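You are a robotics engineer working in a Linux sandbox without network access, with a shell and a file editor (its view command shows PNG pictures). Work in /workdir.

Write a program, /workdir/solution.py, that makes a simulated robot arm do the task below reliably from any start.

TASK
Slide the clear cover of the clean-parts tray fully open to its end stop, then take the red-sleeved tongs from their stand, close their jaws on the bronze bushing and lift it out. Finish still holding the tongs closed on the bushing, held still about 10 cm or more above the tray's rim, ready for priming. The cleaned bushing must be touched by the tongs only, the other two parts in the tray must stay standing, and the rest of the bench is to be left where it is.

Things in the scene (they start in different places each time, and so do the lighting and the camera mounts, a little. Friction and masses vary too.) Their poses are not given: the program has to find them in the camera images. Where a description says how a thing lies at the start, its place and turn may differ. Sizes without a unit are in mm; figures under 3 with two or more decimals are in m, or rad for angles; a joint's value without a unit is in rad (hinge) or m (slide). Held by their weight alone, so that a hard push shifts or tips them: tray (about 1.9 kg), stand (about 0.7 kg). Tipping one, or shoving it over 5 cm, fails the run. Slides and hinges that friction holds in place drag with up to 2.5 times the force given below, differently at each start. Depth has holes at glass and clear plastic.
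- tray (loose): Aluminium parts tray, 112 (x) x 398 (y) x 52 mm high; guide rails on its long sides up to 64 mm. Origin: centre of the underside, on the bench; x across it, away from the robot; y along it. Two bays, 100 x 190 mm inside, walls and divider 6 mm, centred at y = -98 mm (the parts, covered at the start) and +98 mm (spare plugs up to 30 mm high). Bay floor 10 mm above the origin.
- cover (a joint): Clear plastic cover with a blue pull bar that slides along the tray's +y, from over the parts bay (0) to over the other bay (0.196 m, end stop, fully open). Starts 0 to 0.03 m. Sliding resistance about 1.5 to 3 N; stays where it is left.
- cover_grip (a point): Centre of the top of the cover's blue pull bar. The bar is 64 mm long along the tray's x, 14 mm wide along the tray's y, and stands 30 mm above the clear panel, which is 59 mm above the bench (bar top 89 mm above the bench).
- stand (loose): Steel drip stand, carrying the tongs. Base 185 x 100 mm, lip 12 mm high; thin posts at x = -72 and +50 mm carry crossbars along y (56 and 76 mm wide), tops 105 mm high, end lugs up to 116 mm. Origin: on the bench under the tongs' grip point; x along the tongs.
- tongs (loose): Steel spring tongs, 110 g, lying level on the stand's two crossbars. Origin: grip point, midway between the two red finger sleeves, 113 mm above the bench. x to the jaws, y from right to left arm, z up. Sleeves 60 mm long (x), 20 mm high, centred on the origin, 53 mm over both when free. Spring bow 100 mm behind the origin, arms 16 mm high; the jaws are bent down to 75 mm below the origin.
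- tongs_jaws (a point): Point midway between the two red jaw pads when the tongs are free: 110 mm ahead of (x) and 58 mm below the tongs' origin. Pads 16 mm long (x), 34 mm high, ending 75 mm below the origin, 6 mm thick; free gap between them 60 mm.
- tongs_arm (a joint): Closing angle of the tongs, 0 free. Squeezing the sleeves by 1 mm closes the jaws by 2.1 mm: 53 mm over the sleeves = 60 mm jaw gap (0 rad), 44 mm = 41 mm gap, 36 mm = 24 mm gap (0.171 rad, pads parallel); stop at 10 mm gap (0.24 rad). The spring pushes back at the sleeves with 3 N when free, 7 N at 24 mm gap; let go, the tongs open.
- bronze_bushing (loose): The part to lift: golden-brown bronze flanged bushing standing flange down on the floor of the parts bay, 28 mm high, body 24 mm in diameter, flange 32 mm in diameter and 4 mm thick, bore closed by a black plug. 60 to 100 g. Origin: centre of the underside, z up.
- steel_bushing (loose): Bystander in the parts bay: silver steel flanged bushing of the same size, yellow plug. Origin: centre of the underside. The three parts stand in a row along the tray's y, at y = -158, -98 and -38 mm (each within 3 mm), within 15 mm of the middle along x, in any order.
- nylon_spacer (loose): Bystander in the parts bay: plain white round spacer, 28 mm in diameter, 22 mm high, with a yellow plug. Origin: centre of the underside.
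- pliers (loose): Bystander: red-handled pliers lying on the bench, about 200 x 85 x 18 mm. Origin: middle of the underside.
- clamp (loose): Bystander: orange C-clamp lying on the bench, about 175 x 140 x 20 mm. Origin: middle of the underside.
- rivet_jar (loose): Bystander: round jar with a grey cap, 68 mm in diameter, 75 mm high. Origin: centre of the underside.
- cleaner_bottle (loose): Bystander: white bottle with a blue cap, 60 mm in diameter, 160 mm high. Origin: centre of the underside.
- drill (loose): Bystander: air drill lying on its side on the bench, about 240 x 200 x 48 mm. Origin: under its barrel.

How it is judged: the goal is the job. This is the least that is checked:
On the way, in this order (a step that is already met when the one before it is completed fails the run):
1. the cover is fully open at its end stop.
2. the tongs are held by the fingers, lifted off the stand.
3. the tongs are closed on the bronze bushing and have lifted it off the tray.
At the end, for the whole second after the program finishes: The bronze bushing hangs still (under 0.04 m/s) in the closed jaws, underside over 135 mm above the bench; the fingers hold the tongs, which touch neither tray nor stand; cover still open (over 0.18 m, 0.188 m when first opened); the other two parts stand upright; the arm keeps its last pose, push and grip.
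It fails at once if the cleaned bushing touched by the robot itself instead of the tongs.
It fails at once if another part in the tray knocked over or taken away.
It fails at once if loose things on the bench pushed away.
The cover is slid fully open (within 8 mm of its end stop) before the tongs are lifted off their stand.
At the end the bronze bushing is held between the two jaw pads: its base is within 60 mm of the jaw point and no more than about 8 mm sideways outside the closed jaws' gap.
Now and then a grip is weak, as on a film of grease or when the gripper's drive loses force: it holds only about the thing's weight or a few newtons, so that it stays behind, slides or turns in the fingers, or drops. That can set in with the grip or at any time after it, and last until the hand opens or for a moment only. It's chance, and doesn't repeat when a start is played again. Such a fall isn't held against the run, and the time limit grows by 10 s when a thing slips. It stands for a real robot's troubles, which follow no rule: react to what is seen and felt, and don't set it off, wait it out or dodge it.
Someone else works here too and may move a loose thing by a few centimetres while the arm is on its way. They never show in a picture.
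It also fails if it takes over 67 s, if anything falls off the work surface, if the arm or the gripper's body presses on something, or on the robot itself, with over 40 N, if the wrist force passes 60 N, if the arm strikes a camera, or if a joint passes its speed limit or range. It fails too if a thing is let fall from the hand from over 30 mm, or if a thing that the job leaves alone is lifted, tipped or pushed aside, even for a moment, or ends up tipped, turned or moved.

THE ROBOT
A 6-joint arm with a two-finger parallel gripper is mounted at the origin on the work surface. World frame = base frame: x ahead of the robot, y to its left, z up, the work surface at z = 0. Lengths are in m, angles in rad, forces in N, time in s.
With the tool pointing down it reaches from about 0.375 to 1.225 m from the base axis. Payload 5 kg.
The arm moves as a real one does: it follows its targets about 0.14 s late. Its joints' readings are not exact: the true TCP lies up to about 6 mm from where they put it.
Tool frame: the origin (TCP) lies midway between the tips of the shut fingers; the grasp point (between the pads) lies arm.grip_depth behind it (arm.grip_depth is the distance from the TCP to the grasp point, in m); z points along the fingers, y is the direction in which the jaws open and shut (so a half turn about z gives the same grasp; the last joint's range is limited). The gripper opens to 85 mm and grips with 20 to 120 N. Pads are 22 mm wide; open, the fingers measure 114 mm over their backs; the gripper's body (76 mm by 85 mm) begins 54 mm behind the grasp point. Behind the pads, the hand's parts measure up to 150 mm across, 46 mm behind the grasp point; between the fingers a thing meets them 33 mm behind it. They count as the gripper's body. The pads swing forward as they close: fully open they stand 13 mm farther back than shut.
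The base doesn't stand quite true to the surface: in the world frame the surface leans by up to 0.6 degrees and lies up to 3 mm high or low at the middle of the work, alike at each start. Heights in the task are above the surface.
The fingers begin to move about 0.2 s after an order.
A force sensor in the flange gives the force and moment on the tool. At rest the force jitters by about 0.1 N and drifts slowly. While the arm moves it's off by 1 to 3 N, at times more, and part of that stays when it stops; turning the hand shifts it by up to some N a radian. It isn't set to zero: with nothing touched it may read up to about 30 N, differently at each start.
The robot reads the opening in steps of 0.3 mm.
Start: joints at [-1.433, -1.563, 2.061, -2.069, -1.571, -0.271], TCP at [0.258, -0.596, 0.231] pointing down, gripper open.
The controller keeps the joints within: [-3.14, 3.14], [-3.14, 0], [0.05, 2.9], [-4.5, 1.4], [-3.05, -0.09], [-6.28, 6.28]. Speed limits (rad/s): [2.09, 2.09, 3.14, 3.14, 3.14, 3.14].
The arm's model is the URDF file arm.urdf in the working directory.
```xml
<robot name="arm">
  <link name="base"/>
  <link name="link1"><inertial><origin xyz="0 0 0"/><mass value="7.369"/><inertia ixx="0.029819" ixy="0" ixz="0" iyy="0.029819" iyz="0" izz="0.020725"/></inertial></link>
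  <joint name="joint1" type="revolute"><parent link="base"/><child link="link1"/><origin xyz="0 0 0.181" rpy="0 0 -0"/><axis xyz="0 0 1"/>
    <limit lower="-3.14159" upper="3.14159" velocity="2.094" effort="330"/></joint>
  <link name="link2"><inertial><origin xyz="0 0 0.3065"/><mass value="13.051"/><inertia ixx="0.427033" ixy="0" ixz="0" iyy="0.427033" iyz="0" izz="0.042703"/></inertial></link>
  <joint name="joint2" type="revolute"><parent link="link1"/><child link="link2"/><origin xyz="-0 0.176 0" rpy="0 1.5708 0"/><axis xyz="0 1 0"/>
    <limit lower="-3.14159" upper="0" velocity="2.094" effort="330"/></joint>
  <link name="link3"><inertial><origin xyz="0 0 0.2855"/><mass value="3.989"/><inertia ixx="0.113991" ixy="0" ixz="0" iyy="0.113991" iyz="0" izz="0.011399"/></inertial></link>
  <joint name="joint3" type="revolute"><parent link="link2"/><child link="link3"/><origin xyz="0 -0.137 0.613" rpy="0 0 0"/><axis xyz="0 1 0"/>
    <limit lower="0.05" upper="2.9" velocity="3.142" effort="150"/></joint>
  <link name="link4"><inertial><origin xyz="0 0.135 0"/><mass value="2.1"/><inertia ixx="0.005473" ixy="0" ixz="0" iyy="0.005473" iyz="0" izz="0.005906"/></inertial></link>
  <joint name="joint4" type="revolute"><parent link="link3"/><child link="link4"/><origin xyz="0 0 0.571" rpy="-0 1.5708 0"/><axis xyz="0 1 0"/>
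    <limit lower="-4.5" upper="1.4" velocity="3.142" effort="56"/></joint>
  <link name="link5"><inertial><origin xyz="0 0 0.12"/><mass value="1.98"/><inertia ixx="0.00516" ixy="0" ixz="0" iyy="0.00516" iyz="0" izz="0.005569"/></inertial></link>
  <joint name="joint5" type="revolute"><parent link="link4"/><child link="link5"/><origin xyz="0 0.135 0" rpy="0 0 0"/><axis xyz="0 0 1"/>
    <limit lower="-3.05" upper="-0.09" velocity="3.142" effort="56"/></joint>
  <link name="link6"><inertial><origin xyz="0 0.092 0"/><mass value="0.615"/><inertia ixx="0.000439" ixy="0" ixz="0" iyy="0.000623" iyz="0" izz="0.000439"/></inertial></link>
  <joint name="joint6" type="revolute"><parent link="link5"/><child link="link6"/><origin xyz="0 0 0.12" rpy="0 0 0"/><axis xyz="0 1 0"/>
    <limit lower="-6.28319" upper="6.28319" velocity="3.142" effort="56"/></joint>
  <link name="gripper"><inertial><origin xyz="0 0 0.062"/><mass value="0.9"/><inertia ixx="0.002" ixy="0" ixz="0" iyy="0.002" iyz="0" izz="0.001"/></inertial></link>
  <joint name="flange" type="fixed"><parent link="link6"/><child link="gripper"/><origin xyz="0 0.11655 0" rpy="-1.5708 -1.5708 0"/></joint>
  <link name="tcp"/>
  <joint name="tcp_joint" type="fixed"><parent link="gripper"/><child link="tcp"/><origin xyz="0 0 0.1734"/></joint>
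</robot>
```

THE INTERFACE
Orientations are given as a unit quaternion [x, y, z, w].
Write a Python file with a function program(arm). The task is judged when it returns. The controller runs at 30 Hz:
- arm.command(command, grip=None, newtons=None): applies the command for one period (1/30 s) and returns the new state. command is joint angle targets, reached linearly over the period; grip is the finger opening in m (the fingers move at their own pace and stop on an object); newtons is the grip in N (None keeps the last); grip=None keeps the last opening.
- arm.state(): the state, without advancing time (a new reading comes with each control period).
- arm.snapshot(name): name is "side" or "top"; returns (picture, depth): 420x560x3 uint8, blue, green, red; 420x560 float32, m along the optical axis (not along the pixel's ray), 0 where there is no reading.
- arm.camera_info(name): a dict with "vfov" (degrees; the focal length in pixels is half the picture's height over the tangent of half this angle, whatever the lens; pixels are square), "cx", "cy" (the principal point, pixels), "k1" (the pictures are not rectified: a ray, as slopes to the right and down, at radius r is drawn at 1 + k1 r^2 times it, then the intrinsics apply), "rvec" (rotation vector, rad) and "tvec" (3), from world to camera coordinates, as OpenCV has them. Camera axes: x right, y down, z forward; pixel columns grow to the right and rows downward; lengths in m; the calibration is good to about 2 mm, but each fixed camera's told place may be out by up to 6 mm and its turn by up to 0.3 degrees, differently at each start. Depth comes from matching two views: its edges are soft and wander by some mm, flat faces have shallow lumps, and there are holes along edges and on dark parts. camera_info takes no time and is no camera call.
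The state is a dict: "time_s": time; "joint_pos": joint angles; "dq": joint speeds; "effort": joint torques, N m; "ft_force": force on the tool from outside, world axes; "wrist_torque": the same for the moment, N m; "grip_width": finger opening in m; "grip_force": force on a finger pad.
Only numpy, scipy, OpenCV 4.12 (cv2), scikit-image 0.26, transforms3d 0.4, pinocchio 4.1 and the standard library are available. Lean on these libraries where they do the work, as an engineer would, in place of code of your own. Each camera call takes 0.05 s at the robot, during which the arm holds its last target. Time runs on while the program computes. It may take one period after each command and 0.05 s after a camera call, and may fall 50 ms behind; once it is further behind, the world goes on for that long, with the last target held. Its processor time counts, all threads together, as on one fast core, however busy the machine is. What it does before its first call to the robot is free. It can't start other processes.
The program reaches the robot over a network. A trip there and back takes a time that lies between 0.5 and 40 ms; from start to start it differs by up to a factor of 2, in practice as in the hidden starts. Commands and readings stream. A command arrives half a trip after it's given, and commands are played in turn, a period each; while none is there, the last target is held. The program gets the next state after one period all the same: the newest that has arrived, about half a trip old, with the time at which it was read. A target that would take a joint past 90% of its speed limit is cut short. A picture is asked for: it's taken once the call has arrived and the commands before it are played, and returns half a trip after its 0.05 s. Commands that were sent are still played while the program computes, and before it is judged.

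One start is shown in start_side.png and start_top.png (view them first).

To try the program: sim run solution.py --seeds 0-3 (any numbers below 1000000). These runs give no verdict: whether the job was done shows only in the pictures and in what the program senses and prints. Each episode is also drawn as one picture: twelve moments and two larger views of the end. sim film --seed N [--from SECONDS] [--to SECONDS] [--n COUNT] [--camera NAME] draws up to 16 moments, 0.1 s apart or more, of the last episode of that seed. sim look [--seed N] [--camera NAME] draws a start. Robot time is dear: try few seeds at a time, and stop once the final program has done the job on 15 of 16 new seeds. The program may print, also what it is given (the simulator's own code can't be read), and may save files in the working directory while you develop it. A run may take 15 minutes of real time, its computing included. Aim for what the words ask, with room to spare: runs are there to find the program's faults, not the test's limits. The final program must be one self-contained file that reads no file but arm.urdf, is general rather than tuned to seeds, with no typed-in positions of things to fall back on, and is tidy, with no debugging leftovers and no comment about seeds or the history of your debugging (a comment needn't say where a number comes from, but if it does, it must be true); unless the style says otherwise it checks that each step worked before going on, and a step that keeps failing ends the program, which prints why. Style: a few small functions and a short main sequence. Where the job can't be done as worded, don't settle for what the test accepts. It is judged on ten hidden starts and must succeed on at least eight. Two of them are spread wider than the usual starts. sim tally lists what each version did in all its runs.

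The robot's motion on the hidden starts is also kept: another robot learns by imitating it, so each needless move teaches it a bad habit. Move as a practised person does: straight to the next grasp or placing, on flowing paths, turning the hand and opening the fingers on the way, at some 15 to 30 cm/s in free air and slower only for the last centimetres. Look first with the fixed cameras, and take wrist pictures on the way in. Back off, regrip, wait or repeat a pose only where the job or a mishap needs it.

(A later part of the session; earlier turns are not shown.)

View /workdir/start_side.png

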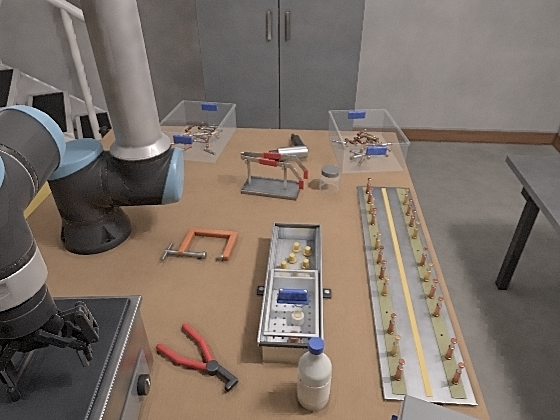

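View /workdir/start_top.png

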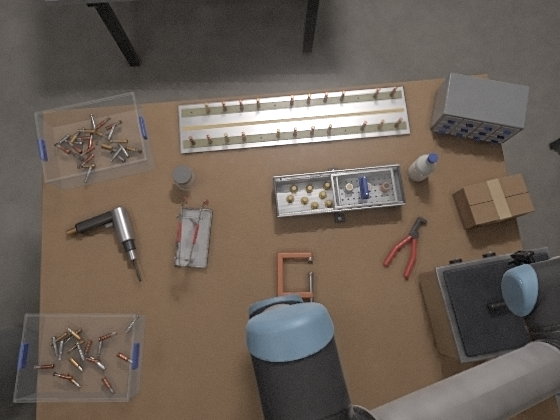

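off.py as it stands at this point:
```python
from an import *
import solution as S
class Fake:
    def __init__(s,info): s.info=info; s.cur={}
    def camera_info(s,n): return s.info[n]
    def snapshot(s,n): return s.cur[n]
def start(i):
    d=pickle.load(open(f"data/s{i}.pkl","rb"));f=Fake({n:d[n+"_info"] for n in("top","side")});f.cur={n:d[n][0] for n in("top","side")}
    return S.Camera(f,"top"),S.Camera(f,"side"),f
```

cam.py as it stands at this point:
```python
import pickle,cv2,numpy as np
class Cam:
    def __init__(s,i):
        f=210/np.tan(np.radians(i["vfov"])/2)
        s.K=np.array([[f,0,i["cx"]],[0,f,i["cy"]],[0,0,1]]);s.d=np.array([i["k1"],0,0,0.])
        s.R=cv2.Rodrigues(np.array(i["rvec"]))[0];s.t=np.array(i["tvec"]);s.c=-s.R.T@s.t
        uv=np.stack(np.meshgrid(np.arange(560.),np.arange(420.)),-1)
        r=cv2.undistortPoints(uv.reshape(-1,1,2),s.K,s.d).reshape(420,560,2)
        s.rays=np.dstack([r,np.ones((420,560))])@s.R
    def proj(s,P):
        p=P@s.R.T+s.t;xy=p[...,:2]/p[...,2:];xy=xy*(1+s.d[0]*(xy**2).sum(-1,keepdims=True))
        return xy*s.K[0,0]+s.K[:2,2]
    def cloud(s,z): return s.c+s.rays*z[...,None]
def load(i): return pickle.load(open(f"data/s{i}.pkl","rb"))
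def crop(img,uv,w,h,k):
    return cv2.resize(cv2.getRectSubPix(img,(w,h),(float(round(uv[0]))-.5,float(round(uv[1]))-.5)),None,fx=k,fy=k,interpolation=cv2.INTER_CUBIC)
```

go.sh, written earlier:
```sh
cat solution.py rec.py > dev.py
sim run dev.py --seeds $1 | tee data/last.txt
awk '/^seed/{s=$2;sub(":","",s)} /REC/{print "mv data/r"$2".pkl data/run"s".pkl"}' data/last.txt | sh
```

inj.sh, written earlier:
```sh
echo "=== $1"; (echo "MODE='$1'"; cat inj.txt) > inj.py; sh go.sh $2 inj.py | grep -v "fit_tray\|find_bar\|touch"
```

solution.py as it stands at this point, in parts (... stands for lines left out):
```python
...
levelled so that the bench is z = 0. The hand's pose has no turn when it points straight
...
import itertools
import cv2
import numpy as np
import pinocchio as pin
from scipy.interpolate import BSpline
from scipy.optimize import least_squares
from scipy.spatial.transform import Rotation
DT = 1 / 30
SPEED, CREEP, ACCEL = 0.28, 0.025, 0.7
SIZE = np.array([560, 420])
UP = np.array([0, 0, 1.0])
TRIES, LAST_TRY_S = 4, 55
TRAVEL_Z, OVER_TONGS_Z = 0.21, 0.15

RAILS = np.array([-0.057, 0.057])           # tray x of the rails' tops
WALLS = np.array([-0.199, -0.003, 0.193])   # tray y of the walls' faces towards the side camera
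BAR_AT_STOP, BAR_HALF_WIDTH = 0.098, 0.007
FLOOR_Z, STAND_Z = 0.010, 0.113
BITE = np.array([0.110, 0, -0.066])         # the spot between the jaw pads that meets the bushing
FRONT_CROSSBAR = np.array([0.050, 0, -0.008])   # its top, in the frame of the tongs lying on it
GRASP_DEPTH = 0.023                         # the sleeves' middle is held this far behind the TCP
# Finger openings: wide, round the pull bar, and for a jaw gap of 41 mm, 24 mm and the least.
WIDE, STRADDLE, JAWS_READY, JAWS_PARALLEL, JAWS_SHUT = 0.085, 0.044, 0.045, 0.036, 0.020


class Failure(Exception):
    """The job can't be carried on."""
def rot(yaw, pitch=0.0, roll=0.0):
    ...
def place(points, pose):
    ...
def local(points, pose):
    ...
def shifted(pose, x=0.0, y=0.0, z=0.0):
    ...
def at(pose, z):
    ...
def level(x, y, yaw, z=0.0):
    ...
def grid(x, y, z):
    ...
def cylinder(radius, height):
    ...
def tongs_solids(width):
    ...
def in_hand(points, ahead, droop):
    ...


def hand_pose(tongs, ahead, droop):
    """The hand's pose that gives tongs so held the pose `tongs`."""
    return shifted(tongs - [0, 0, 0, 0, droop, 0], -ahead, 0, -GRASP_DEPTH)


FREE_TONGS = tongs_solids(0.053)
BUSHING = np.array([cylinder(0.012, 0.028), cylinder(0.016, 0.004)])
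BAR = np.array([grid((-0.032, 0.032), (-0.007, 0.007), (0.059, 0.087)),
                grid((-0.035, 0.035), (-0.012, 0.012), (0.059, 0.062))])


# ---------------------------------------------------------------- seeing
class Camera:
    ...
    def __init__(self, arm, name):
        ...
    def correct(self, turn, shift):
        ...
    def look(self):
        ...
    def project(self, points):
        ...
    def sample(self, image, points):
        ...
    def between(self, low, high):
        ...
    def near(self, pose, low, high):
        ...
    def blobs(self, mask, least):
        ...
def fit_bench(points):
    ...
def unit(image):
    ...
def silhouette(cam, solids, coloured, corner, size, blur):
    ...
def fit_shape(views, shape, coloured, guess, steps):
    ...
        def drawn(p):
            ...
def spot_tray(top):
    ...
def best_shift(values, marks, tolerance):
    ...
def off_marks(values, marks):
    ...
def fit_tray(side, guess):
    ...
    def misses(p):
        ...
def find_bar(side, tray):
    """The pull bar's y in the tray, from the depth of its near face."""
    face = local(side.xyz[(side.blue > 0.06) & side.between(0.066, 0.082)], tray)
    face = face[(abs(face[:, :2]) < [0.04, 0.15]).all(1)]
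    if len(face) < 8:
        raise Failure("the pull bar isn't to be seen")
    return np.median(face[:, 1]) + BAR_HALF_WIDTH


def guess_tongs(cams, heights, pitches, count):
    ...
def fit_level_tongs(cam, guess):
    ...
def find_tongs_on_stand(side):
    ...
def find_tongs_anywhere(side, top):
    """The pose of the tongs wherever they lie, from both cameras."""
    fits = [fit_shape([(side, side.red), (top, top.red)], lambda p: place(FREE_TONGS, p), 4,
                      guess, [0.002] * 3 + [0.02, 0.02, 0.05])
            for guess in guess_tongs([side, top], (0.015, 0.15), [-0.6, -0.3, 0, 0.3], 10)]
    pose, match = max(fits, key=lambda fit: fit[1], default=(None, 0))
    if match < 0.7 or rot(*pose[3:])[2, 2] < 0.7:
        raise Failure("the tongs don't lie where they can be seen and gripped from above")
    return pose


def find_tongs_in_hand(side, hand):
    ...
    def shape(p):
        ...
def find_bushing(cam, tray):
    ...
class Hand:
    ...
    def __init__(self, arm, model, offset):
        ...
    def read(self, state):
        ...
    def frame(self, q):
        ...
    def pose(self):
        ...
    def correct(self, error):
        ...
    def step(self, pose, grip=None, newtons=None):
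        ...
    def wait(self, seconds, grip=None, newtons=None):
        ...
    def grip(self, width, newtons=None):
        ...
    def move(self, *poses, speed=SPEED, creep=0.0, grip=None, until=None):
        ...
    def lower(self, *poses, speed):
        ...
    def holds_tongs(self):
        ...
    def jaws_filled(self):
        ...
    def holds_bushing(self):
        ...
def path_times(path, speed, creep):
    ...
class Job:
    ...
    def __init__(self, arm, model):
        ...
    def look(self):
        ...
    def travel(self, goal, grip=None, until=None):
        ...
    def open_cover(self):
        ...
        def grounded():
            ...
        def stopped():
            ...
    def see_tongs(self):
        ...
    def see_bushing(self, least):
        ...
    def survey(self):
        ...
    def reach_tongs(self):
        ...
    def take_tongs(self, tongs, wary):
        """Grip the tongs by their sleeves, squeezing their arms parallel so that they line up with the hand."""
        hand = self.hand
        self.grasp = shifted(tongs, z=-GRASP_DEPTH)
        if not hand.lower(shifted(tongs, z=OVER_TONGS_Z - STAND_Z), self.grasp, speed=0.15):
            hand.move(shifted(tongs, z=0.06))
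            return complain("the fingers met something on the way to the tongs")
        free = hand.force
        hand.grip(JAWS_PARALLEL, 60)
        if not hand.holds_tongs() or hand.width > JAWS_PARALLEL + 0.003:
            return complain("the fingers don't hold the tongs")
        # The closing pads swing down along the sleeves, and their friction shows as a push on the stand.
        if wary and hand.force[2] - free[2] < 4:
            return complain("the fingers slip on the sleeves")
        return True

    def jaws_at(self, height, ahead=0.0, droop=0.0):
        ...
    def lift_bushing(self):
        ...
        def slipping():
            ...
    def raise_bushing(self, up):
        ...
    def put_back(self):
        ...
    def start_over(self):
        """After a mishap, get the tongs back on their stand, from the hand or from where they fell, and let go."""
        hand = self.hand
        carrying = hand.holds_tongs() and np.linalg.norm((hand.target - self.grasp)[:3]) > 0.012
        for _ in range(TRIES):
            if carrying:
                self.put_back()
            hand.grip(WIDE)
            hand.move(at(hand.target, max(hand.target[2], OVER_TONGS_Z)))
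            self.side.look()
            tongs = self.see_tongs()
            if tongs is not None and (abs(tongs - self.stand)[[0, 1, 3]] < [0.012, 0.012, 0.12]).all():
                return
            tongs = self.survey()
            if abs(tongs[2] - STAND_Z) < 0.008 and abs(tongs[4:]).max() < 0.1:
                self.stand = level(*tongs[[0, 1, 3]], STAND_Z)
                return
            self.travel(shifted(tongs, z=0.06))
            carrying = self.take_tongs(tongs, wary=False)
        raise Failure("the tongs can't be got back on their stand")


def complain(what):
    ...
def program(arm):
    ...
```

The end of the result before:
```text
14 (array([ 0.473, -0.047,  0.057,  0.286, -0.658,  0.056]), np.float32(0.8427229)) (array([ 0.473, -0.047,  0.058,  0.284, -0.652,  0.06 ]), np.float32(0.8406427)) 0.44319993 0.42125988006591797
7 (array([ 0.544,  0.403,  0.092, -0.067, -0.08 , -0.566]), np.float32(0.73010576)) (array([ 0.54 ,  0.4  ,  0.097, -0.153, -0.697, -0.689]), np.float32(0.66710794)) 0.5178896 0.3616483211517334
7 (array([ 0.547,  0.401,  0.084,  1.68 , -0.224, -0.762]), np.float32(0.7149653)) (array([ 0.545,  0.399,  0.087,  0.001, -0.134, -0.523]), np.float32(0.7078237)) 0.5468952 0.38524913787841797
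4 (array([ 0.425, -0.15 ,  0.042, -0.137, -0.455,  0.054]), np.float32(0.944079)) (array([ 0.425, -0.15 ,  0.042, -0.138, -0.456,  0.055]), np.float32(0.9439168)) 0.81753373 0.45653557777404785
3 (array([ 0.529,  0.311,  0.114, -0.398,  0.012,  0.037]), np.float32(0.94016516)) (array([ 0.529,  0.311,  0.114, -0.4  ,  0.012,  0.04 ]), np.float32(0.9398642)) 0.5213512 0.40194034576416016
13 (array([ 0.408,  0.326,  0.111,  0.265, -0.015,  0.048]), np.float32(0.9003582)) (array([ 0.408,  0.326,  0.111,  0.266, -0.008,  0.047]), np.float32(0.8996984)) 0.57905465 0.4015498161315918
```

```bash
cd /workdir; python3 - <<'E'
s=open("solution.py").read()
def rep(a,b):
    global s
    assert s.count(a)==1,a
    s=s.replace(a,b)
rep("(0.015, 0.15), [-0.6, -0.3, 0, 0.3], 10)","(0.028, 0.15), [-0.9, -0.6, -0.3, 0, 0.3], 10)")
rep("if match < 0.7 or rot(*pose[3:])[2, 2] < 0.7:","if match < 0.77 or abs(pose[4]) > 1.1 or abs(pose[5]) > 0.7:")
rep('''        self.grasp = shifted(tongs, z=-GRASP_DEPTH)
        if not hand.lower(shifted(tongs, z=OVER_TONGS_Z - STAND_Z), self.grasp, speed=0.15):
            hand.move(shifted(tongs, z=0.06))
''','''        self.grasp = grasp_pose(tongs)
        above = shifted(self.grasp, z=0.06)
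        if not hand.lower(above, self.grasp, speed=0.15):
            hand.move(above)
''')
rep("self.travel(shifted(tongs, z=0.06))","self.travel(shifted(grasp_pose(tongs), z=0.08))")
rep('''FREE_TONGS =''','''def grasp_pose(tongs):
    """The hand's pose on the sleeves: square to them, unless the tongs lie steeply."""
    return hand_pose(tongs, 0, tongs[4] - np.clip(tongs[4], -0.45, 0.45))


FREE_TONGS =''')
open("solution.py","w").write(s)
E
F='fit_tray\|find_bar\|touch\|drawn\|printed\|1 run'
sh inj.sh drop42 14| grep -v "$F"; sh inj.sh behind 16| grep -v "$F"; sed -n '/the job$/,$p' solution.py; awk 'length>120' solution.py
```

```text
=== drop42
seed 14: ran (60.53 s, 0.62 s of it while the program computed)
  peaks (forces smoothed over 0.04 s; joint_speed as a share of its limit): {'wrist_N': 26.41, 'joint_speed': 0.42}
      find_tongs_on_stand side [0.474, 0.2767, 0.113, 0.3186, 0.0, 0.0]
      find_tongs_on_stand side [0.4739, 0.2767, 0.113, 0.3152, 0.0, 0.0]
      find_bushing top [0.0009, -0.0367, 0.01, 0.9649]
    take 6.9
      grip (0.036, 60) 36.3 mm 8.3 N dFz 13.0
    Mishap: the tongs slipped on the way
      grip (0.085,) 85.0 mm 0.0 N dFz -0.5
      find_tongs_on_stand side None
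      find_bushing top [0.0012, -0.0364, 0.01, 0.9628]
      find_tongs_anywhere side [0.4731, -0.047, 0.0574, 0.2888, -0.6621, 0.0602]
    take 16.466666666666665
      grip (0.036, 60) 37.2 mm 51.0 N dFz 21.5
      find_tongs_in_hand side [0.0014, -0.1042, 0.9826]
      grip (0.085,) 85.0 mm 0.0 N dFz -11.8
      find_tongs_on_stand side [0.4731, 0.2743, 0.113, 0.3354, 0.0, 0.0]
      find_tongs_on_stand side [0.4732, 0.2749, 0.113, 0.3352, 0.0, 0.0]
      find_bushing top [0.0007, -0.0363, 0.01, 0.9513]
    take 23.4
      grip (0.036, 60) 36.3 mm 8.4 N dFz 13.6
      find_tongs_in_hand side [0.0028, 0.0543, 0.9426]
      find_bushing side [0.0, -0.0415, 0.01, 0.9638]
      grip (0.02,) 26.7 mm 59.8 N dFz -0.1
      grip (0.02,) 26.7 mm 59.8 N dFz 0.1
      grip (0.045,) 45.1 mm 3.7 N dFz -0.1
    Mishap: the jaws don't hold the bushing
      find_tongs_in_hand side [0.0035, -0.1676, 0.9824]
      grip (0.085,) 85.0 mm 0.0 N dFz -12.4
      find_tongs_on_stand side [0.4715, 0.2737, 0.113, 0.3345, 0.0, 0.0]
      find_tongs_on_stand side [0.4714, 0.2755, 0.113, 0.3203, 0.0, 0.0]
      find_bushing top [0.0012, -0.0362, 0.01, 0.9524]
    take 36.3
      grip (0.036, 60) 36.3 mm 8.3 N dFz 13.5
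      find_tongs_in_hand side [0.002, 0.0483, 0.9464]
      find_bushing side [0.0002, -0.0425, 0.01, 0.9646]
      grip (0.02,) 26.7 mm 59.9 N dFz 0.3
      grip (0.02,) 26.7 mm 59.9 N dFz 0.3
      grip (0.045,) 45.1 mm 3.7 N dFz -0.1
    Mishap: the jaws don't hold the bushing
      find_tongs_in_hand side [0.0031, -0.2156, 0.9826]
      grip (0.085,) 85.0 mm 0.0 N dFz -12.1
      find_tongs_on_stand side [0.4717, 0.2739, 0.113, 0.3316, 0.0, 0.0]
      find_tongs_on_stand side [0.4716, 0.2752, 0.113, 0.2804, 0.0, 0.0]
      find_bushing top [0.001, -0.0361, 0.01, 0.9515]
    take 49.36666666666667
      grip (0.036, 60) 36.3 mm 8.4 N dFz 11.8
      find_tongs_in_hand side [0.001, 0.0422, 0.9351]
      find_bushing side [0.0003, -0.0425, 0.01, 0.9633]
      grip (0.02,) 26.7 mm 59.9 N dFz -0.3
      grip (0.02,) 26.7 mm 59.9 N dFz 0.2
      grip (0.045,) 45.1 mm 3.6 N dFz 0.2
    Mishap: the jaws don't hold the bushing
    Stopped: the tongs keep failing to lift the bushing
    REC 636123 t=59.1
=== behind
seed 16: ran (18.87 s, 0.06 s of it while the program computed)
  peaks (forces smoothed over 0.04 s; joint_speed as a share of its limit): {'wrist_N': 13.52, 'joint_speed': 0.25}
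      find_tongs_on_stand side [0.5006, 0.2364, 0.113, -0.079, 0.0, 0.0]
      find_tongs_on_stand side [0.5004, 0.2361, 0.113, -0.0735, 0.0, 0.0]
      find_bushing top [0.0011, -0.0965, 0.01, 0.9858]
    take 7.2
      grip (0.036, 60) 36.3 mm 8.3 N dFz 13.3
    Mishap: the tongs slipped on the way
      grip (0.085,) 85.0 mm 0.0 N dFz 1.3
      find_tongs_on_stand side [0.5009, 0.2345, 0.113, -0.0696, 0.0, 0.0]
      find_tongs_on_stand side [0.5009, 0.2363, 0.113, -0.0788, 0.0, 0.0]
      find_bushing top [0.001, -0.0963, 0.01, 0.9859]
    take 9.7
      grip (0.036, 60) 36.3 mm 8.3 N dFz 13.5
      find_tongs_in_hand side [0.0003, 0.0421, 0.9602]
      find_bushing side [-0.0002, -0.1016, 0.01, 0.9605]
      grip (0.02,) 34.9 mm 59.6 N dFz 1.3
      find_tongs_in_hand side [0.0036, 0.0862, 0.9397]
    Done: the bushing hangs in the tongs.
    REC 814297 t=17.5
# ---------------------------------------------------------------- the job

class Job:
    """The steps of the job, and where the things were last seen."""

    def __init__(self, arm, model):
        self.top, self.side = top, side = Camera(arm, "top"), Camera(arm, "side")
        self.tray = tray = fit_tray(side, spot_tray(top))
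        self.bar = find_bar(side, tray)
        # The pull bar ties the two cameras together; the base frame is taken to lie midway between them.
        bar, _ = fit_shape([(top, top.blue)], lambda p: place(BAR, shifted(tray, *p)), 2, [0, self.bar], [0.002] * 2)
        gap = (shifted(tray, *bar) - shifted(tray, 0, self.bar))[:3]
        top.correct(np.eye(3), -gap)
        self.hand = Hand(arm, model, gap / 2)
        self.home = self.hand.target
        # At the stand the side camera's view is flat, so its readings there get a correction from above.
        tongs = find_tongs_on_stand(side)
        from_side, _ = fit_level_tongs(side, find_tongs_anywhere(side, top) if tongs is None else tongs)
        self.stand, _ = fit_level_tongs(top, from_side)
        self.stand_shift = (self.stand - from_side) * [1, 1, 0, 0.5, 0, 0]
        self.grasp, self.bushing, self.bite_height = None, None, 0.019

    def look(self):
        self.side.look()
        self.tray = fit_tray(self.side, self.tray)

    def travel(self, goal, grip=None, until=None):
        """Rise, cross over and come down to the goal in one sweep."""
        start = self.hand.target
        if np.hypot(*(goal - start)[:2]) < 0.05:
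            return self.hand.move(at(start, max(start[2], goal[2])), goal, grip=grip, until=until)
        high = max(start[2], goal[2], TRAVEL_Z)
        rise = [at(start, z) for z in (start[2] + 0.03, high) if start[2] < z <= high]
        return self.hand.move(*rise, at(goal, high), goal, grip=grip, until=until)

    def open_cover(self):
        """Straddle the pull bar and push it along until the end stop is felt."""
        hand = self.hand
        self.travel(shifted(self.tray, 0, self.bar, 0.115), grip=STRADDLE)
        self.look()
        self.bar = find_bar(self.side, self.tray)
        tray, along = self.tray, rot(self.tray[3])[:, 1]
        lead = STRADDLE / 2 - BAR_HALF_WIDTH
        feel_from = max(BAR_AT_STOP - 0.010, self.bar + 0.025) + lead
        free, drag = hand.force, []

        def grounded():
            return hand.force[2] - free[2] > 15

        def stopped():
            drag.append(-hand.force @ along)
            near_end = local(hand.target[:3], tray)[1] > feel_from
            return grounded() or (near_end and drag[-1] > np.median(drag[-10:]) + 2.5)

        # The push runs a little downhill, so that the finger's friction presses the tray onto the bench.
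        way = [(self.bar, 0.115), (self.bar, 0.075), (self.bar + lead, 0.075), (BAR_AT_STOP + lead + 0.010, 0.068)]
        hand.move(*[shifted(tray, 0, y, z) for y, z in way], speed=0.18, creep=0.022, until=stopped)
        if grounded():
            hand.offset = hand.offset + 0.005 * UP
        hand.wait(0.15)
        self.look()
        self.bar = find_bar(self.side, self.tray)
        opened = self.bar > BAR_AT_STOP - 0.006
        # With a finger on the bar, the arm's error along the tray can be read off.
        error = local(hand.pose()[:3], self.tray)[1] - lead - (BAR_AT_STOP if opened else self.bar)
        if abs(error) < 0.02:
            hand.correct(error * along)
        return opened

    def see_tongs(self):
        tongs = find_tongs_on_stand(self.side)
        return None if tongs is None else tongs + self.stand_shift

    def see_bushing(self, least):
        self.top.look()
        self.bushing, match = find_bushing(self.top, self.tray)
        return match > least

    def survey(self):
        """Take the arm out of the cameras' way, and find the bushing and the tongs."""
        self.travel(self.home, grip=WIDE)
        self.hand.wait(0.2)
        self.look()
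        if not self.see_bushing(0.7):
            raise Failure("the bronze bushing isn't in the parts bay")
        return find_tongs_anywhere(self.side, self.top)

    def reach_tongs(self):
        """Bring the open hand over the stand, see the tongs and the bushing afresh, and return the tongs' pose."""
        self.travel(at(self.stand, OVER_TONGS_Z), grip=WIDE)
        self.look()
        tongs = self.see_tongs()
        if tongs is None or not self.see_bushing(0.93):
            tongs = level(*self.survey()[[0, 1, 3]], STAND_Z)
            self.travel(at(tongs, OVER_TONGS_Z))
        return tongs

    def take_tongs(self, tongs, wary):
        """Grip the tongs by their sleeves, squeezing their arms parallel so that they line up with the hand."""
        hand = self.hand
        self.grasp = grasp_pose(tongs)
        above = shifted(self.grasp, z=0.06)
        if not hand.lower(above, self.grasp, speed=0.15):
            hand.move(above)
            return complain("the fingers met something on the way to the tongs")
        free = hand.force
        hand.grip(JAWS_PARALLEL, 60)
        if not hand.holds_tongs() or hand.width > JAWS_PARALLEL + 0.003:
            return complain("the fingers don't hold the tongs")
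        # The closing pads swing down along the sleeves, and their friction shows as a push on the stand.
        if wary and hand.force[2] - free[2] < 4:
            return complain("the fingers slip on the sleeves")
        return True

    def jaws_at(self, height, ahead=0.0, droop=0.0):
        """The hand's pose that has the jaws' bite on the bushing's axis, at a height over its base."""
        x, y, z = self.bushing
        y = np.clip(y, -0.163, -0.033)                   # the pads stay inside the bay's ends
        tilt = np.interp(x, [-0.03, -0.018], [0.45, 0.17])   # nose down, so that the shanks clear the rail
        bite = place(np.array([x, y, z + height]), self.tray)
        return hand_pose(shifted(np.r_[bite, self.tray[3], tilt, 0], *-BITE), ahead, droop)

    def lift_bushing(self):
        """Carry the tongs over, aim their jaws by the side camera, close them on the bushing and lift it."""
        hand = self.hand

        def slipping():
            return not hand.holds_tongs() or hand.width > JAWS_READY + 0.003

        if not self.travel(self.jaws_at(0.09), grip=JAWS_READY, until=slipping):
            return complain("the tongs slipped on the way")
        hand.wait(0.3)
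        self.look()
        ahead, droop, match = find_tongs_in_hand(self.side, hand)
        if match < 0.6 or abs(droop) > 0.2 or abs(ahead) > 0.022:
            return complain("the tongs have turned in the fingers")
        seen, match = find_bushing(self.side, self.tray)
        if match > 0.8 and (abs(seen - self.bushing)[:2] > [0.008, 0.02]).any():
            return complain("the bushing has been moved")

        over, low, down, up = (self.jaws_at(height, ahead, droop) for height in (0.09, 0.075, self.bite_height, 0.195))
        if hand.move(over, low, down, speed=0.15, creep=0.003, until=slipping):
            if self.raise_bushing(up) or self.raise_bushing(up):
                return True
            self.bite_height = 0.014   # from now on it may lie on its side
        if hand.holds_tongs():
            if hand.jaws_filled():
                hand.move(down, speed=0.15)
            hand.grip(JAWS_READY)
            hand.move(over, speed=0.15)
        return complain("the jaws don't hold the bushing")

    def raise_bushing(self, up):
        """Squeeze, lift, and check the jaws' height; if the tongs have sagged, grip harder and make it up."""
        hand = self.hand
        hand.grip(JAWS_SHUT)
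        for _ in range(TRIES):
            if not (hand.holds_bushing() and hand.move(up, speed=0.18, until=lambda: not hand.holds_bushing())):
                break
            hand.wait(0.3)
            self.side.look()
            ahead, droop, _ = find_tongs_in_hand(self.side, hand)
            height = place(in_hand(BITE, ahead, droop), hand.pose())[2]
            hand.wait(DT, JAWS_SHUT, None if height > 0.187 else 120)
            if height > 0.187:
                return hand.holds_bushing()
            up = at(up, up[2] + 0.205 - height)
        return False

    def put_back(self):
        """Lay the tongs on the stand. If they droop they meet the front crossbar first, which levels them."""
        hand = self.hand
        if not self.travel(at(self.stand, TRAVEL_Z), grip=JAWS_PARALLEL, until=lambda: not hand.holds_tongs()):
            return
        hand.wait(0.3)
        self.side.look()
        ahead, droop, _ = find_tongs_in_hand(self.side, hand)
        dip = np.clip(droop, 0, 0.55)
        nose_first = shifted(shifted(self.stand, *FRONT_CROSSBAR) + [0, 0, 0, 0, dip, 0], *-FRONT_CROSSBAR)
        touch, rest = hand_pose(nose_first, ahead, droop), hand_pose(self.stand, ahead, droop - dip)
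        if hand.lower(at(touch, TRAVEL_Z), at(touch, 0.19), touch, speed=0.1):
            hand.lower(rest, speed=0.05)

    def start_over(self):
        """After a mishap, get the tongs back on their stand, from the hand or from where they fell, and let go."""
        hand = self.hand
        carrying = hand.holds_tongs() and np.linalg.norm((hand.target - self.grasp)[:3]) > 0.012
        for _ in range(TRIES):
            if carrying:
                self.put_back()
            hand.grip(WIDE)
            hand.move(at(hand.target, max(hand.target[2], OVER_TONGS_Z)))
            self.side.look()
            tongs = self.see_tongs()
            if tongs is not None and (abs(tongs - self.stand)[[0, 1, 3]] < [0.012, 0.012, 0.12]).all():
                return
            tongs = self.survey()
            if abs(tongs[2] - STAND_Z) < 0.008 and abs(tongs[4:]).max() < 0.1:
                self.stand = level(*tongs[[0, 1, 3]], STAND_Z)
                return
            self.travel(shifted(grasp_pose(tongs), z=0.08))
            carrying = self.take_tongs(tongs, wary=False)
        raise Failure("the tongs can't be got back on their stand")


def complain(what):
    print("Mishap:", what)
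    return False


def program(arm):
    model = pin.buildModelFromUrdf("arm.urdf")
    try:
        job = Job(arm, model)
        if not any(job.open_cover() for _ in range(TRIES)):
            raise Failure("the cover doesn't reach its end stop")
        tongs = job.stand = job.reach_tongs()
        for attempt in range(1, TRIES + 1):
            if job.take_tongs(tongs, wary=attempt == 1) and job.lift_bushing():
                print("Done: the bushing hangs in the tongs.")
                return
            if attempt == TRIES or arm.state()["time_s"] > LAST_TRY_S:
                raise Failure("the tongs keep failing to lift the bushing")
            job.start_over()
            tongs = job.reach_tongs()
    except Failure as why:
        print("Stopped:", why)
```

```bash
cd /workdir; cat > an15.py <<'E'
from off import *
from cam import crop
M=pin.buildModelFromUrdf("arm.urdf")
r=load(14);f=Fake(r["info"]);f.cur={n:x for n,k,x in r["snaps"][:2]};f.state=lambda:r["log"][0][2];J=S.Job(f,M)
for n,k,x in r["snaps"][3:]:
    if n=="side": f.cur[n]=x;J.look();print(k,round(S.find_bar(J.side,J.tray)*1e3,1),end="; ")
E
python3 an15.py
```

```text
150 97.8; 207 98.8; 315 97.3; 406 98.0; 608 87.8; 693 89.5; 702 89.3; 821 87.0; 850 87.5; 867 88.9; 988 88.9; 1077 88.3; 1089 87.4; 1208 85.8; 1237 87.8; 1254 89.7; 1376 87.8; 1467 89.0; 1481 89.3; 1600 85.5; 1629 88.3; 1646 88.3;
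```

```bash
cd /workdir; cat > an16.py <<'E'
from off import *
np.set_printoptions(precision=1,suppress=True,linewidth=220)
M=pin.buildModelFromUrdf("arm.urdf");R={3:[],4:[]};ms=[]
for s in range(0,18):
    r=load(s);f=Fake(r["info"]);f.cur={n:x for n,k,x in r["snaps"][:2]};f.state=lambda:r["log"][0][2];J=S.Job(f,M)
    ms.append([S.fit_level_tongs(c,J.stand-(c is J.side)*J.stand_shift)[1]*100 for c in(J.side,J.top)]+list(J.stand_shift[[0,1,3]]*1e3))
    for j in(3,4):
        n,k,x=r["snaps"][j];f.cur[n]=x;J.look();side=J.side;row=[]
        for th,lo,hi,pc in((.06,.066,.082,50),(.03,.066,.082,50),(.04,.062,.088,40),(.04,.055,.095,40)):
            face=S.local(side.xyz[(side.blue>th)&side.between(lo,hi)],J.tray);face=face[(abs(face[:,:2])<[.04,.15]).all(1)]
            row+=[len(face),(np.percentile(face[:,1],pc)+.007)*1e3]
        R[j].append(row)
for j in R: a=np.array(R[j]);print(a.min(0),a.mean(0),a.max(0),a.std(0),sep="\n");print()
print(np.array(ms).T)
E
python3 an16.py
```

```text
[ 23.   94.5  62.   93.9  97.   92.8 112.   92.3]
[ 75.3  98.1  91.6  97.9 158.6  97.  204.3  96.3]
[ 92.  100.2 110.   99.7 202.   98.9 268.   97.9]
[15.3  1.4 12.6  1.4 24.   1.4 37.1  1.3]

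[108.   96.4 108.   96.6 196.   96.1 265.   95.8]
[122.4  98.4 126.6  98.5 238.6  98.  305.7  97.6]
[143.  100.4 149.  100.4 315.  100.  382.   99.3]
[10.4  1.2 10.7  1.1 27.8  1.1 33.5  1.1]

[[ 96.1  94.9  92.8  94.3  96.8  91.   94.7  96.6  96.5  94.2  93.7  96.1  97.8  93.7  97.2  97.5  96.   94.9]
 [ 94.6  96.8  94.7  93.3  94.8  88.   95.9  96.3  95.2  94.   96.2  94.8  90.   86.4  93.2  95.9  95.3  95. ]
 [  5.6   0.1   3.6   1.4   5.2   4.2   0.3   1.    3.1   6.    4.6   3.6   6.6   1.6   1.7  -0.1   4.3   1.7]
 [  2.6   8.    6.7  -1.9   2.6   5.6   3.3   7.7   0.9   4.1   7.6   2.4  -1.3   4.7   4.1   2.    1.    8. ]
 [  0.5   2.4   6.1   1.1   0.8 -11.4  11.    3.5   2.1  -0.4  -5.4   2.9  -7.6 -13.9 -11.4   2.2   1.8 -15.5]]
```

```bash
cd /workdir; python3 - <<'E'
s=open("solution.py").read()
def rep(a,b):
    global s
    assert s.count(a)==1,a
    s=s.replace(a,b)
rep("side.blue > 0.06","side.blue > 0.035")
rep("BAR_AT_STOP, BAR_HALF_WIDTH = 0.098, 0.007","BAR_AT_STOP, BAR_OPEN, BAR_HALF_WIDTH = 0.098, 0.092, 0.007")
rep("opened = self.bar > BAR_AT_STOP - 0.006","opened = self.bar > BAR_OPEN")
rep('''        y = np.clip(y, -0.163, -0.033)                   # the pads stay inside the bay's ends''','''        y = np.clip(y, -0.160, -0.036)                       # the pads keep clear of the bay's ends''')
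rep('''    def take_tongs(self, tongs, wary):
        """Grip the tongs by their sleeves, squeezing their arms parallel so that they line up with the hand."""''','''    def take_tongs(self, tongs, wary):
        """Grip the tongs by their sleeves, squeezing their arms parallel so that they line up with the hand.
        If `wary`, a grip that feels slippery counts as failed."""''')
rep('''    def open_cover(self):
''','''    def open_cover(self):
        self.bar = find_bar(self.side, self.tray)
        if self.bar < BAR_OPEN and not any(self.push_cover() for _ in range(TRIES)):
            raise Failure("the cover doesn't reach its end stop")

    def push_cover(self):
''')
rep('''            self.side.look()
            tongs = self.see_tongs()''','''            self.look()
            tongs = self.see_tongs()''')
rep('''        if not any(job.open_cover() for _ in range(TRIES)):
            raise Failure("the cover doesn't reach its end stop")
''','''        job.open_cover()
''')
rep('''            job.start_over()
''','''            job.start_over()
            job.open_cover()
''')
rep('''            if self.raise_bushing(up) or self.raise_bushing(up):''','''            if any(self.raise_bushing(up) for _ in range(2)):''')
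rep('''            hand.wait(DT, JAWS_SHUT, None if height > 0.187 else 120)
            if height > 0.187:
                return hand.holds_bushing()
''','''            if height > 0.187:
                hand.wait(DT)
                return hand.holds_bushing()
            hand.wait(DT, JAWS_SHUT, 120)
''')
rep('''RAILS = np.array([-0.057, 0.057])           # tray''','''RAILS = np.array([-0.057, 0.057])               # tray''')
rep("0.193])   # tray y","0.193])       # tray y")
rep("-0.066])         # the spot","-0.066])             # the spot")
rep("0.023                         # the sleeves","0.023                             # the sleeves")
open("solution.py","w").write(s)
E
F='fit_tray\|touch\|drawn\|printed\|1 run\|on_stand'
sh inj.sh drop42 14| grep -v "$F"; sim run solution.py --seeds 100-107
```

```text
=== drop42
seed 14: ran (38.58 s, 0.53 s of it while the program computed)
  peaks (forces smoothed over 0.04 s; joint_speed as a share of its limit): {'wrist_N': 26.08, 'joint_speed': 0.42}
      find_bar side -0.0778
      find_bar side -0.0778
      find_bar side -0.0792
      find_bar side 0.0987
      find_bushing top [0.0007, -0.0362, 0.01, 0.9657]
    take 6.9
      grip (0.036, 60) 36.3 mm 8.3 N dFz 12.6
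    Mishap: the tongs slipped on the way
      grip (0.085,) 85.0 mm 0.0 N dFz 0.1
      find_bushing top [0.0011, -0.0367, 0.01, 0.9612]
      find_tongs_anywhere side [0.4725, -0.0465, 0.0574, 0.2839, -0.6578, 0.0552]
    take 16.466666666666665
      grip (0.036, 60) 37.2 mm 49.5 N dFz 20.8
      find_tongs_in_hand side [0.0013, -0.1197, 0.9806]
      grip (0.085,) 85.0 mm 0.0 N dFz -11.6
      find_bar side 0.0873
      find_bar side 0.0884
      find_bar side 0.0974
      find_bushing top [0.0008, -0.037, 0.01, 0.9701]
    take 28.566666666666666
      grip (0.036, 60) 36.3 mm 8.4 N dFz 12.9
      find_tongs_in_hand side [0.0028, 0.0526, 0.9508]
      find_bushing side [0.0007, -0.0416, 0.01, 0.9617]
      grip (0.02,) 34.9 mm 59.6 N dFz 1.6
      find_tongs_in_hand side [0.0093, 0.1252, 0.9058]
    Done: the bushing hangs in the tongs.
    REC 636123 t=37.2
seed 100: ran (16.65 s, 0.12 s of it while the program computed)
  peaks (forces smoothed over 0.04 s; joint_speed as a share of its limit): {'wrist_N': 15.56, 'joint_speed': 0.31}
  printed:
    Done: the bushing hangs in the tongs.
seed 101: ran (15.83 s, 0.1 s of it while the program computed)
  peaks (forces smoothed over 0.04 s; joint_speed as a share of its limit): {'wrist_N': 11.14, 'joint_speed': 0.26}
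  printed:
    Done: the bushing hangs in the tongs.
seed 102: ran (16.47 s, 0.12 s of it while the program computed)
  peaks (forces smoothed over 0.04 s; joint_speed as a share of its limit): {'wrist_N': 12.9, 'joint_speed': 0.37}
  printed:
    Done: the bushing hangs in the tongs.
seed 103: ran (15.05 s, 0.12 s of it while the program computed)
  peaks (forces smoothed over 0.04 s; joint_speed as a share of its limit): {'wrist_N': 14.28, 'joint_speed': 0.27}
  printed:
    Done: the bushing hangs in the tongs.
seed 104: ran (15.13 s, 0.07 s of it while the program computed)
  peaks (forces smoothed over 0.04 s; joint_speed as a share of its limit): {'wrist_N': 14.62, 'joint_speed': 0.32}
  printed:
    Done: the bushing hangs in the tongs.
seed 105: ran (16.46 s, 0.09 s of it while the program computed)
  peaks (forces smoothed over 0.04 s; joint_speed as a share of its limit): {'wrist_N': 10.66, 'joint_speed': 0.27}
  printed:
    Done: the bushing hangs in the tongs.
seed 106: ran (15.97 s, 0.14 s of it while the program computed)
  peaks (forces smoothed over 0.04 s; joint_speed as a share of its limit): {'wrist_N': 13.03, 'joint_speed': 0.29}
  printed:
    Done: the bushing hangs in the tongs.
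seed 107: ran (16.82 s, 0.13 s of it while the program computed)
  peaks (forces smoothed over 0.04 s; joint_speed as a share of its limit): {'wrist_N': 15.07, 'joint_speed': 0.25}
  printed:
    Done: the bushing hangs in the tongs.
seed 100 drawn, picture: /workdir/pics/film_53_100.png
seed 101 drawn, picture: /workdir/pics/film_53_101.png
seed 102 drawn, picture: /workdir/pics/film_53_102.png
seed 103 drawn, picture: /workdir/pics/film_53_103.png
seed 104 drawn, picture: /workdir/pics/film_53_104.png
seed 105 drawn, picture: /workdir/pics/film_53_105.png
seed 106 drawn, picture: /workdir/pics/film_53_106.png
seed 107 drawn, picture: /workdir/pics/film_53_107.png
8 run
```

```bash
cd /workdir; sim run solution.py --seeds 108-115 | grep -v "drawn\|printed"; sim tally | tail -3; python3 - <<'E'
import cv2,glob,numpy as np
for name,rng in(("a",range(100,108)),("b",range(108,116))):
    T=[cv2.resize(cv2.imread(glob.glob(f"pics/film_*_{s}.png")[0])[790:1110,780:1100],None,fx=1.5,fy=1.5,interpolation=cv2.INTER_CUBIC) for s in rng]
    cv2.imwrite(f"pics/{name}.png",np.vstack([np.hstack(T[:4]),np.hstack(T[4:])]))
E
```

View /workdir/pics/a.png

View /workdir/pics/b.png

```text
seed 108: ran (15.86 s, 0.12 s of it while the program computed)
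  peaks (forces smoothed over 0.04 s; joint_speed as a share of its limit): {'wrist_N': 11.28, 'joint_speed': 0.27}
    Done: the bushing hangs in the tongs.
seed 109: ran (15.39 s, 0.12 s of it while the program computed)
  peaks (forces smoothed over 0.04 s; joint_speed as a share of its limit): {'wrist_N': 14.58, 'joint_speed': 0.3}
    Done: the bushing hangs in the tongs.
seed 110: ran (16.84 s, 0.05 s of it while the program computed)
  peaks (forces smoothed over 0.04 s; joint_speed as a share of its limit): {'wrist_N': 14.13, 'joint_speed': 0.27}
    Done: the bushing hangs in the tongs.
seed 111: ran (16.07 s, 0.06 s of it while the program computed)
  peaks (forces smoothed over 0.04 s; joint_speed as a share of its limit): {'wrist_N': 13.68, 'joint_speed': 0.26}
    Done: the bushing hangs in the tongs.
seed 112: ran (16.68 s, 0.11 s of it while the program computed)
  peaks (forces smoothed over 0.04 s; joint_speed as a share of its limit): {'wrist_N': 14.24, 'joint_speed': 0.29}
    Done: the bushing hangs in the tongs.
seed 113: ran (15.34 s, 0.1 s of it while the program computed)
  peaks (forces smoothed over 0.04 s; joint_speed as a share of its limit): {'wrist_N': 13.1, 'joint_speed': 0.31}
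    Done: the bushing hangs in the tongs.
seed 114: ran (16.27 s, 0.1 s of it while the program computed)
  peaks (forces smoothed over 0.04 s; joint_speed as a share of its limit): {'wrist_N': 11.86, 'joint_speed': 0.32}
    Done: the bushing hangs in the tongs.
seed 115: ran (16.51 s, 0.12 s of it while the program computed)
  peaks (forces smoothed over 0.04 s; joint_speed as a share of its limit): {'wrist_N': 14.28, 'joint_speed': 0.38}
    Done: the bushing hangs in the tongs.
8 run
version 21, dev.py: 1 runs, on seeds 16; peak wrist force 14 N, highest fall 9 mm, largest shift of a thing to be left alone 4 mm
version 22, dev.py: 1 runs, on seeds 14; peak wrist force 26 N, highest fall 88 mm, largest shift of a thing to be left alone 18 mm
version 23, solution.py as it stands: 16 runs, on seeds 100-115; peak wrist force 16 N, highest fall 0 mm, largest shift of a thing to be left alone 5 mm
```

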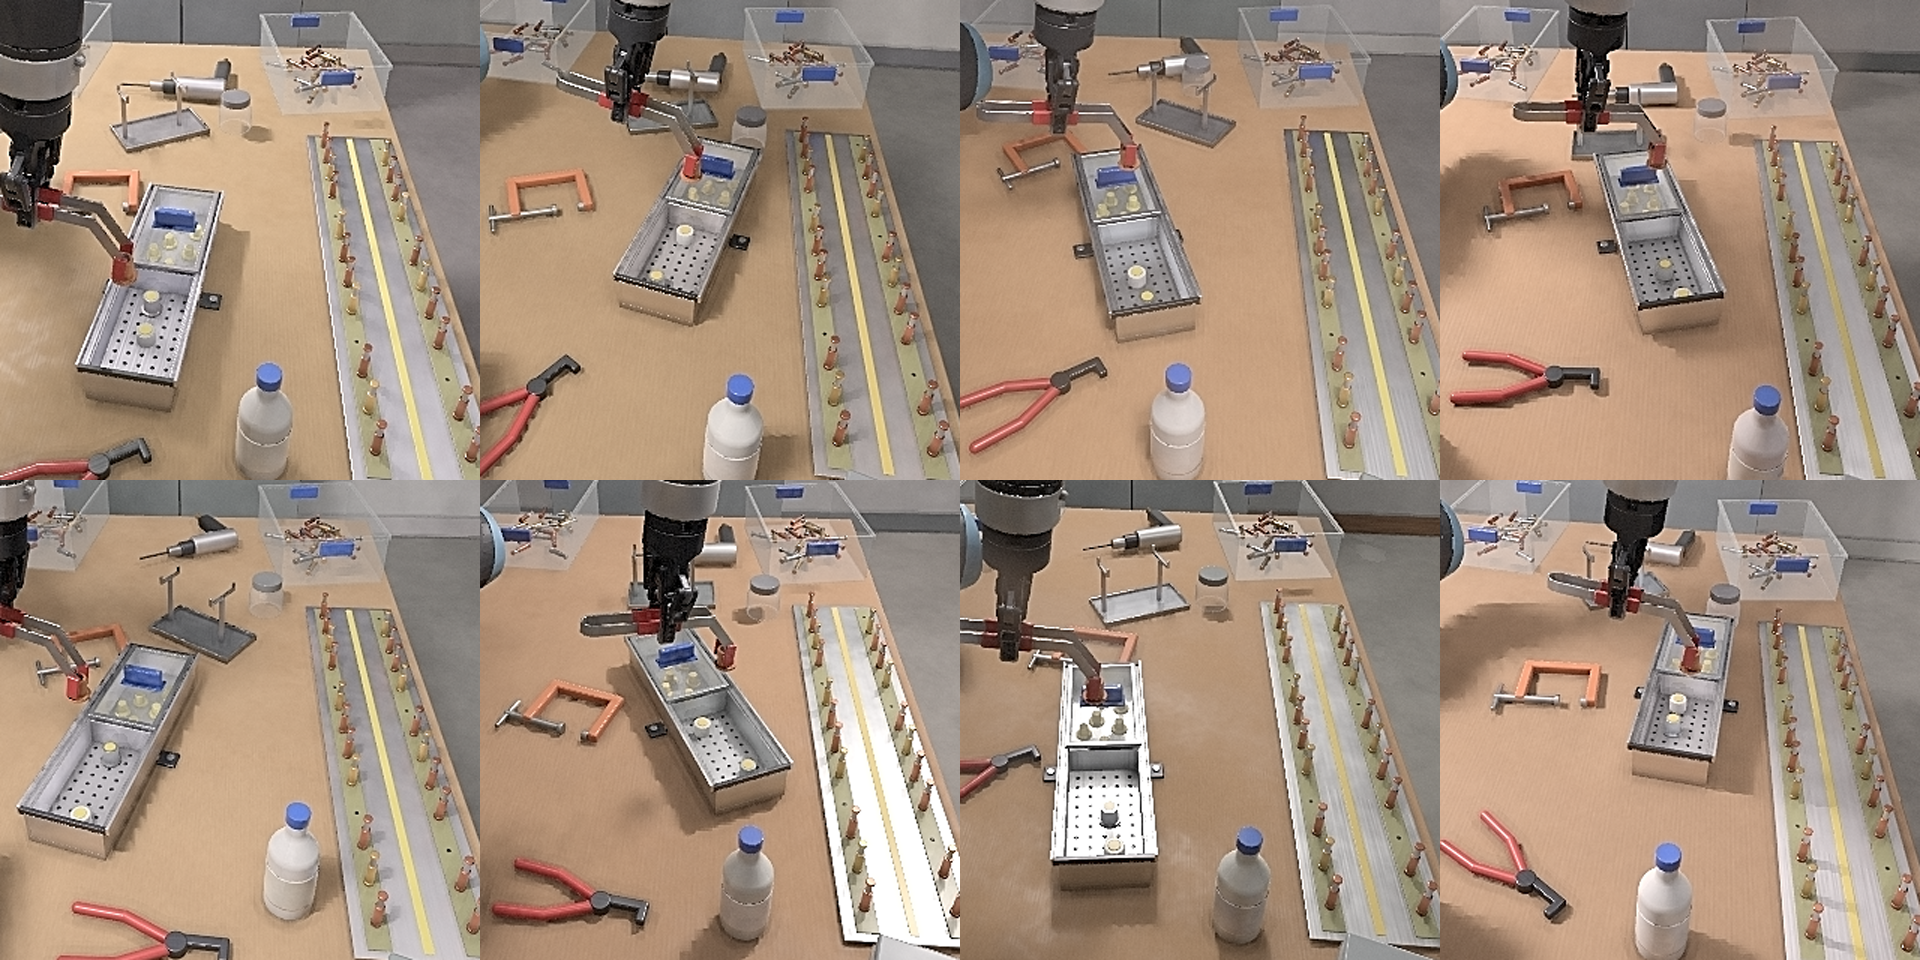

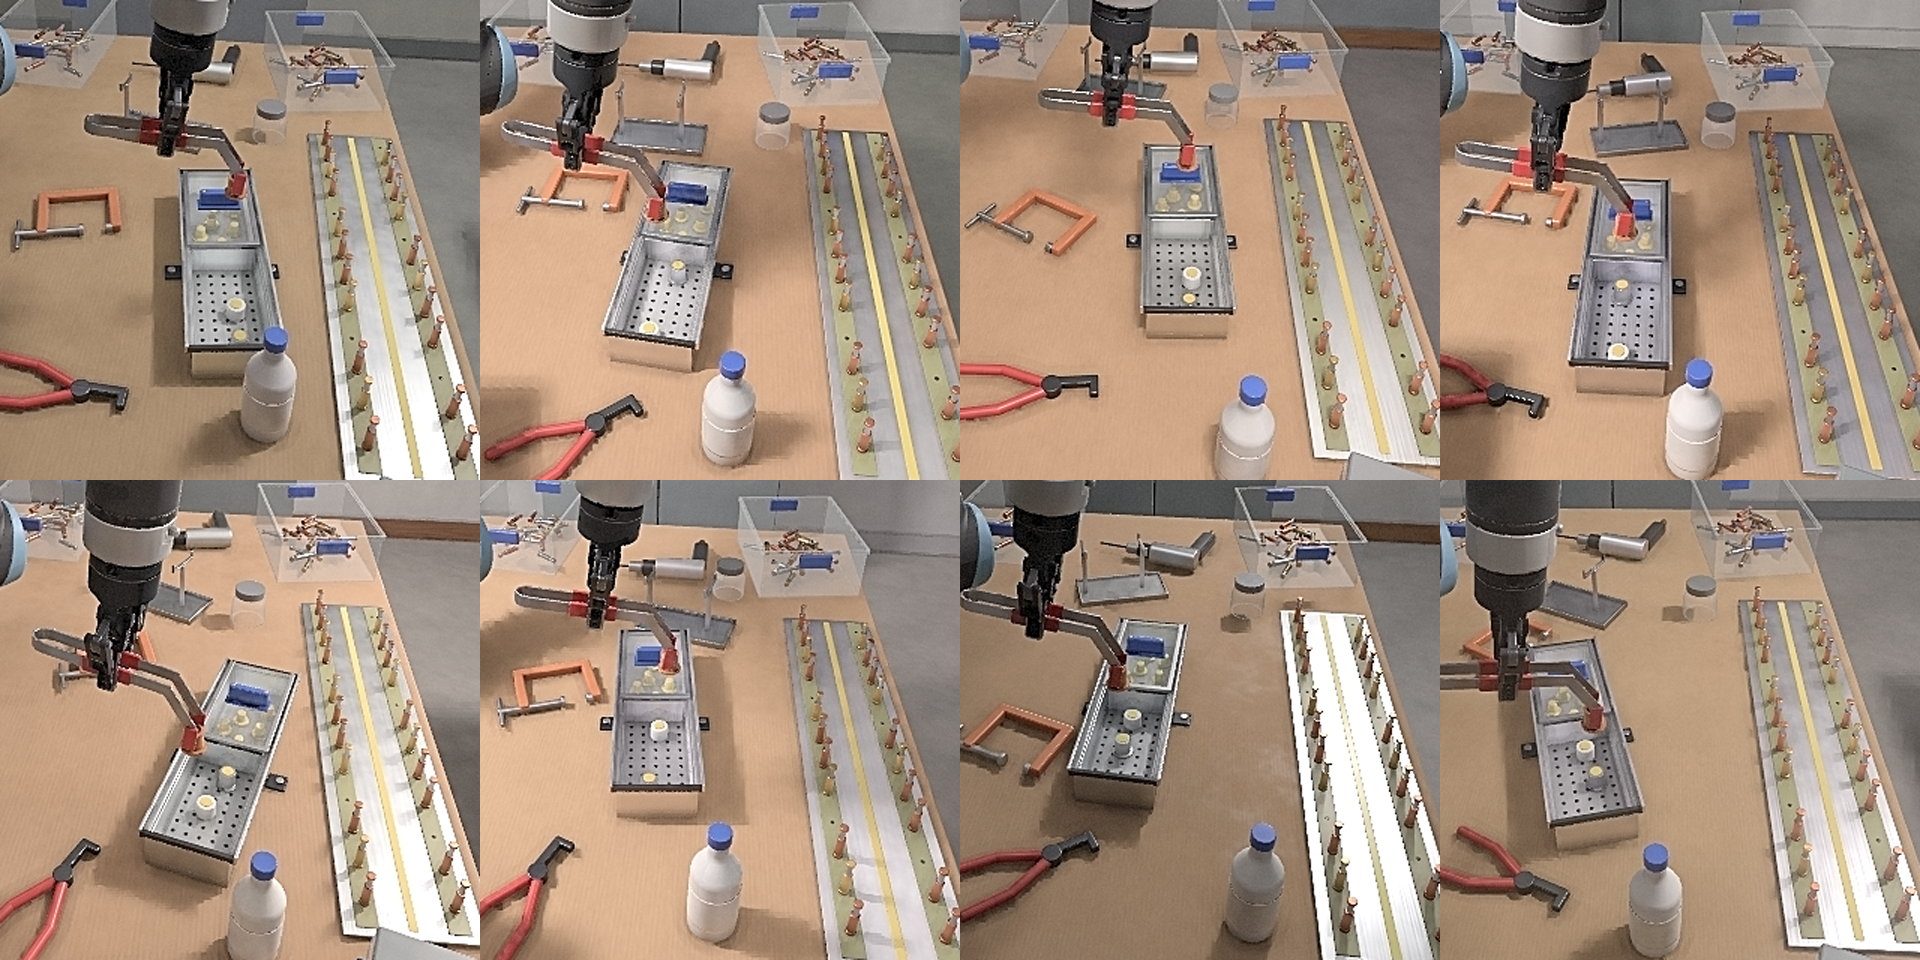

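```bash
cd /workdir; grep -n -i "seed\|debug\|pickle\|open(\|print(" solution.py; wc -l solution.py; python3 - <<'E'
import re
s=open("solution.py").read()
print("unused:",[n for n in set(re.findall(r"def (\w+)",s)+re.findall(r"\b[A-Z][A-Z_]{2,}\b",s)) if len(re.findall(r"\b"+n+r"\b",s))<2])
E
mkdir -p dev && mv an*.py v*.py cam.py per.py off.py old.py grab.py rec.py tr_.py inj.* go.sh dev.py data dev/; rm -rf __pycache__; ls
```

```text
644:    print("Mishap:", what)
656:                print("Done: the bushing hangs in the tongs.")
664:        print("Stopped:", why)
664 solution.py
unused: ['INTER_AREA', 'TCP', 'program']
arm.urdf
dev
pics
solution.py
start_side.png
start_top.png
```

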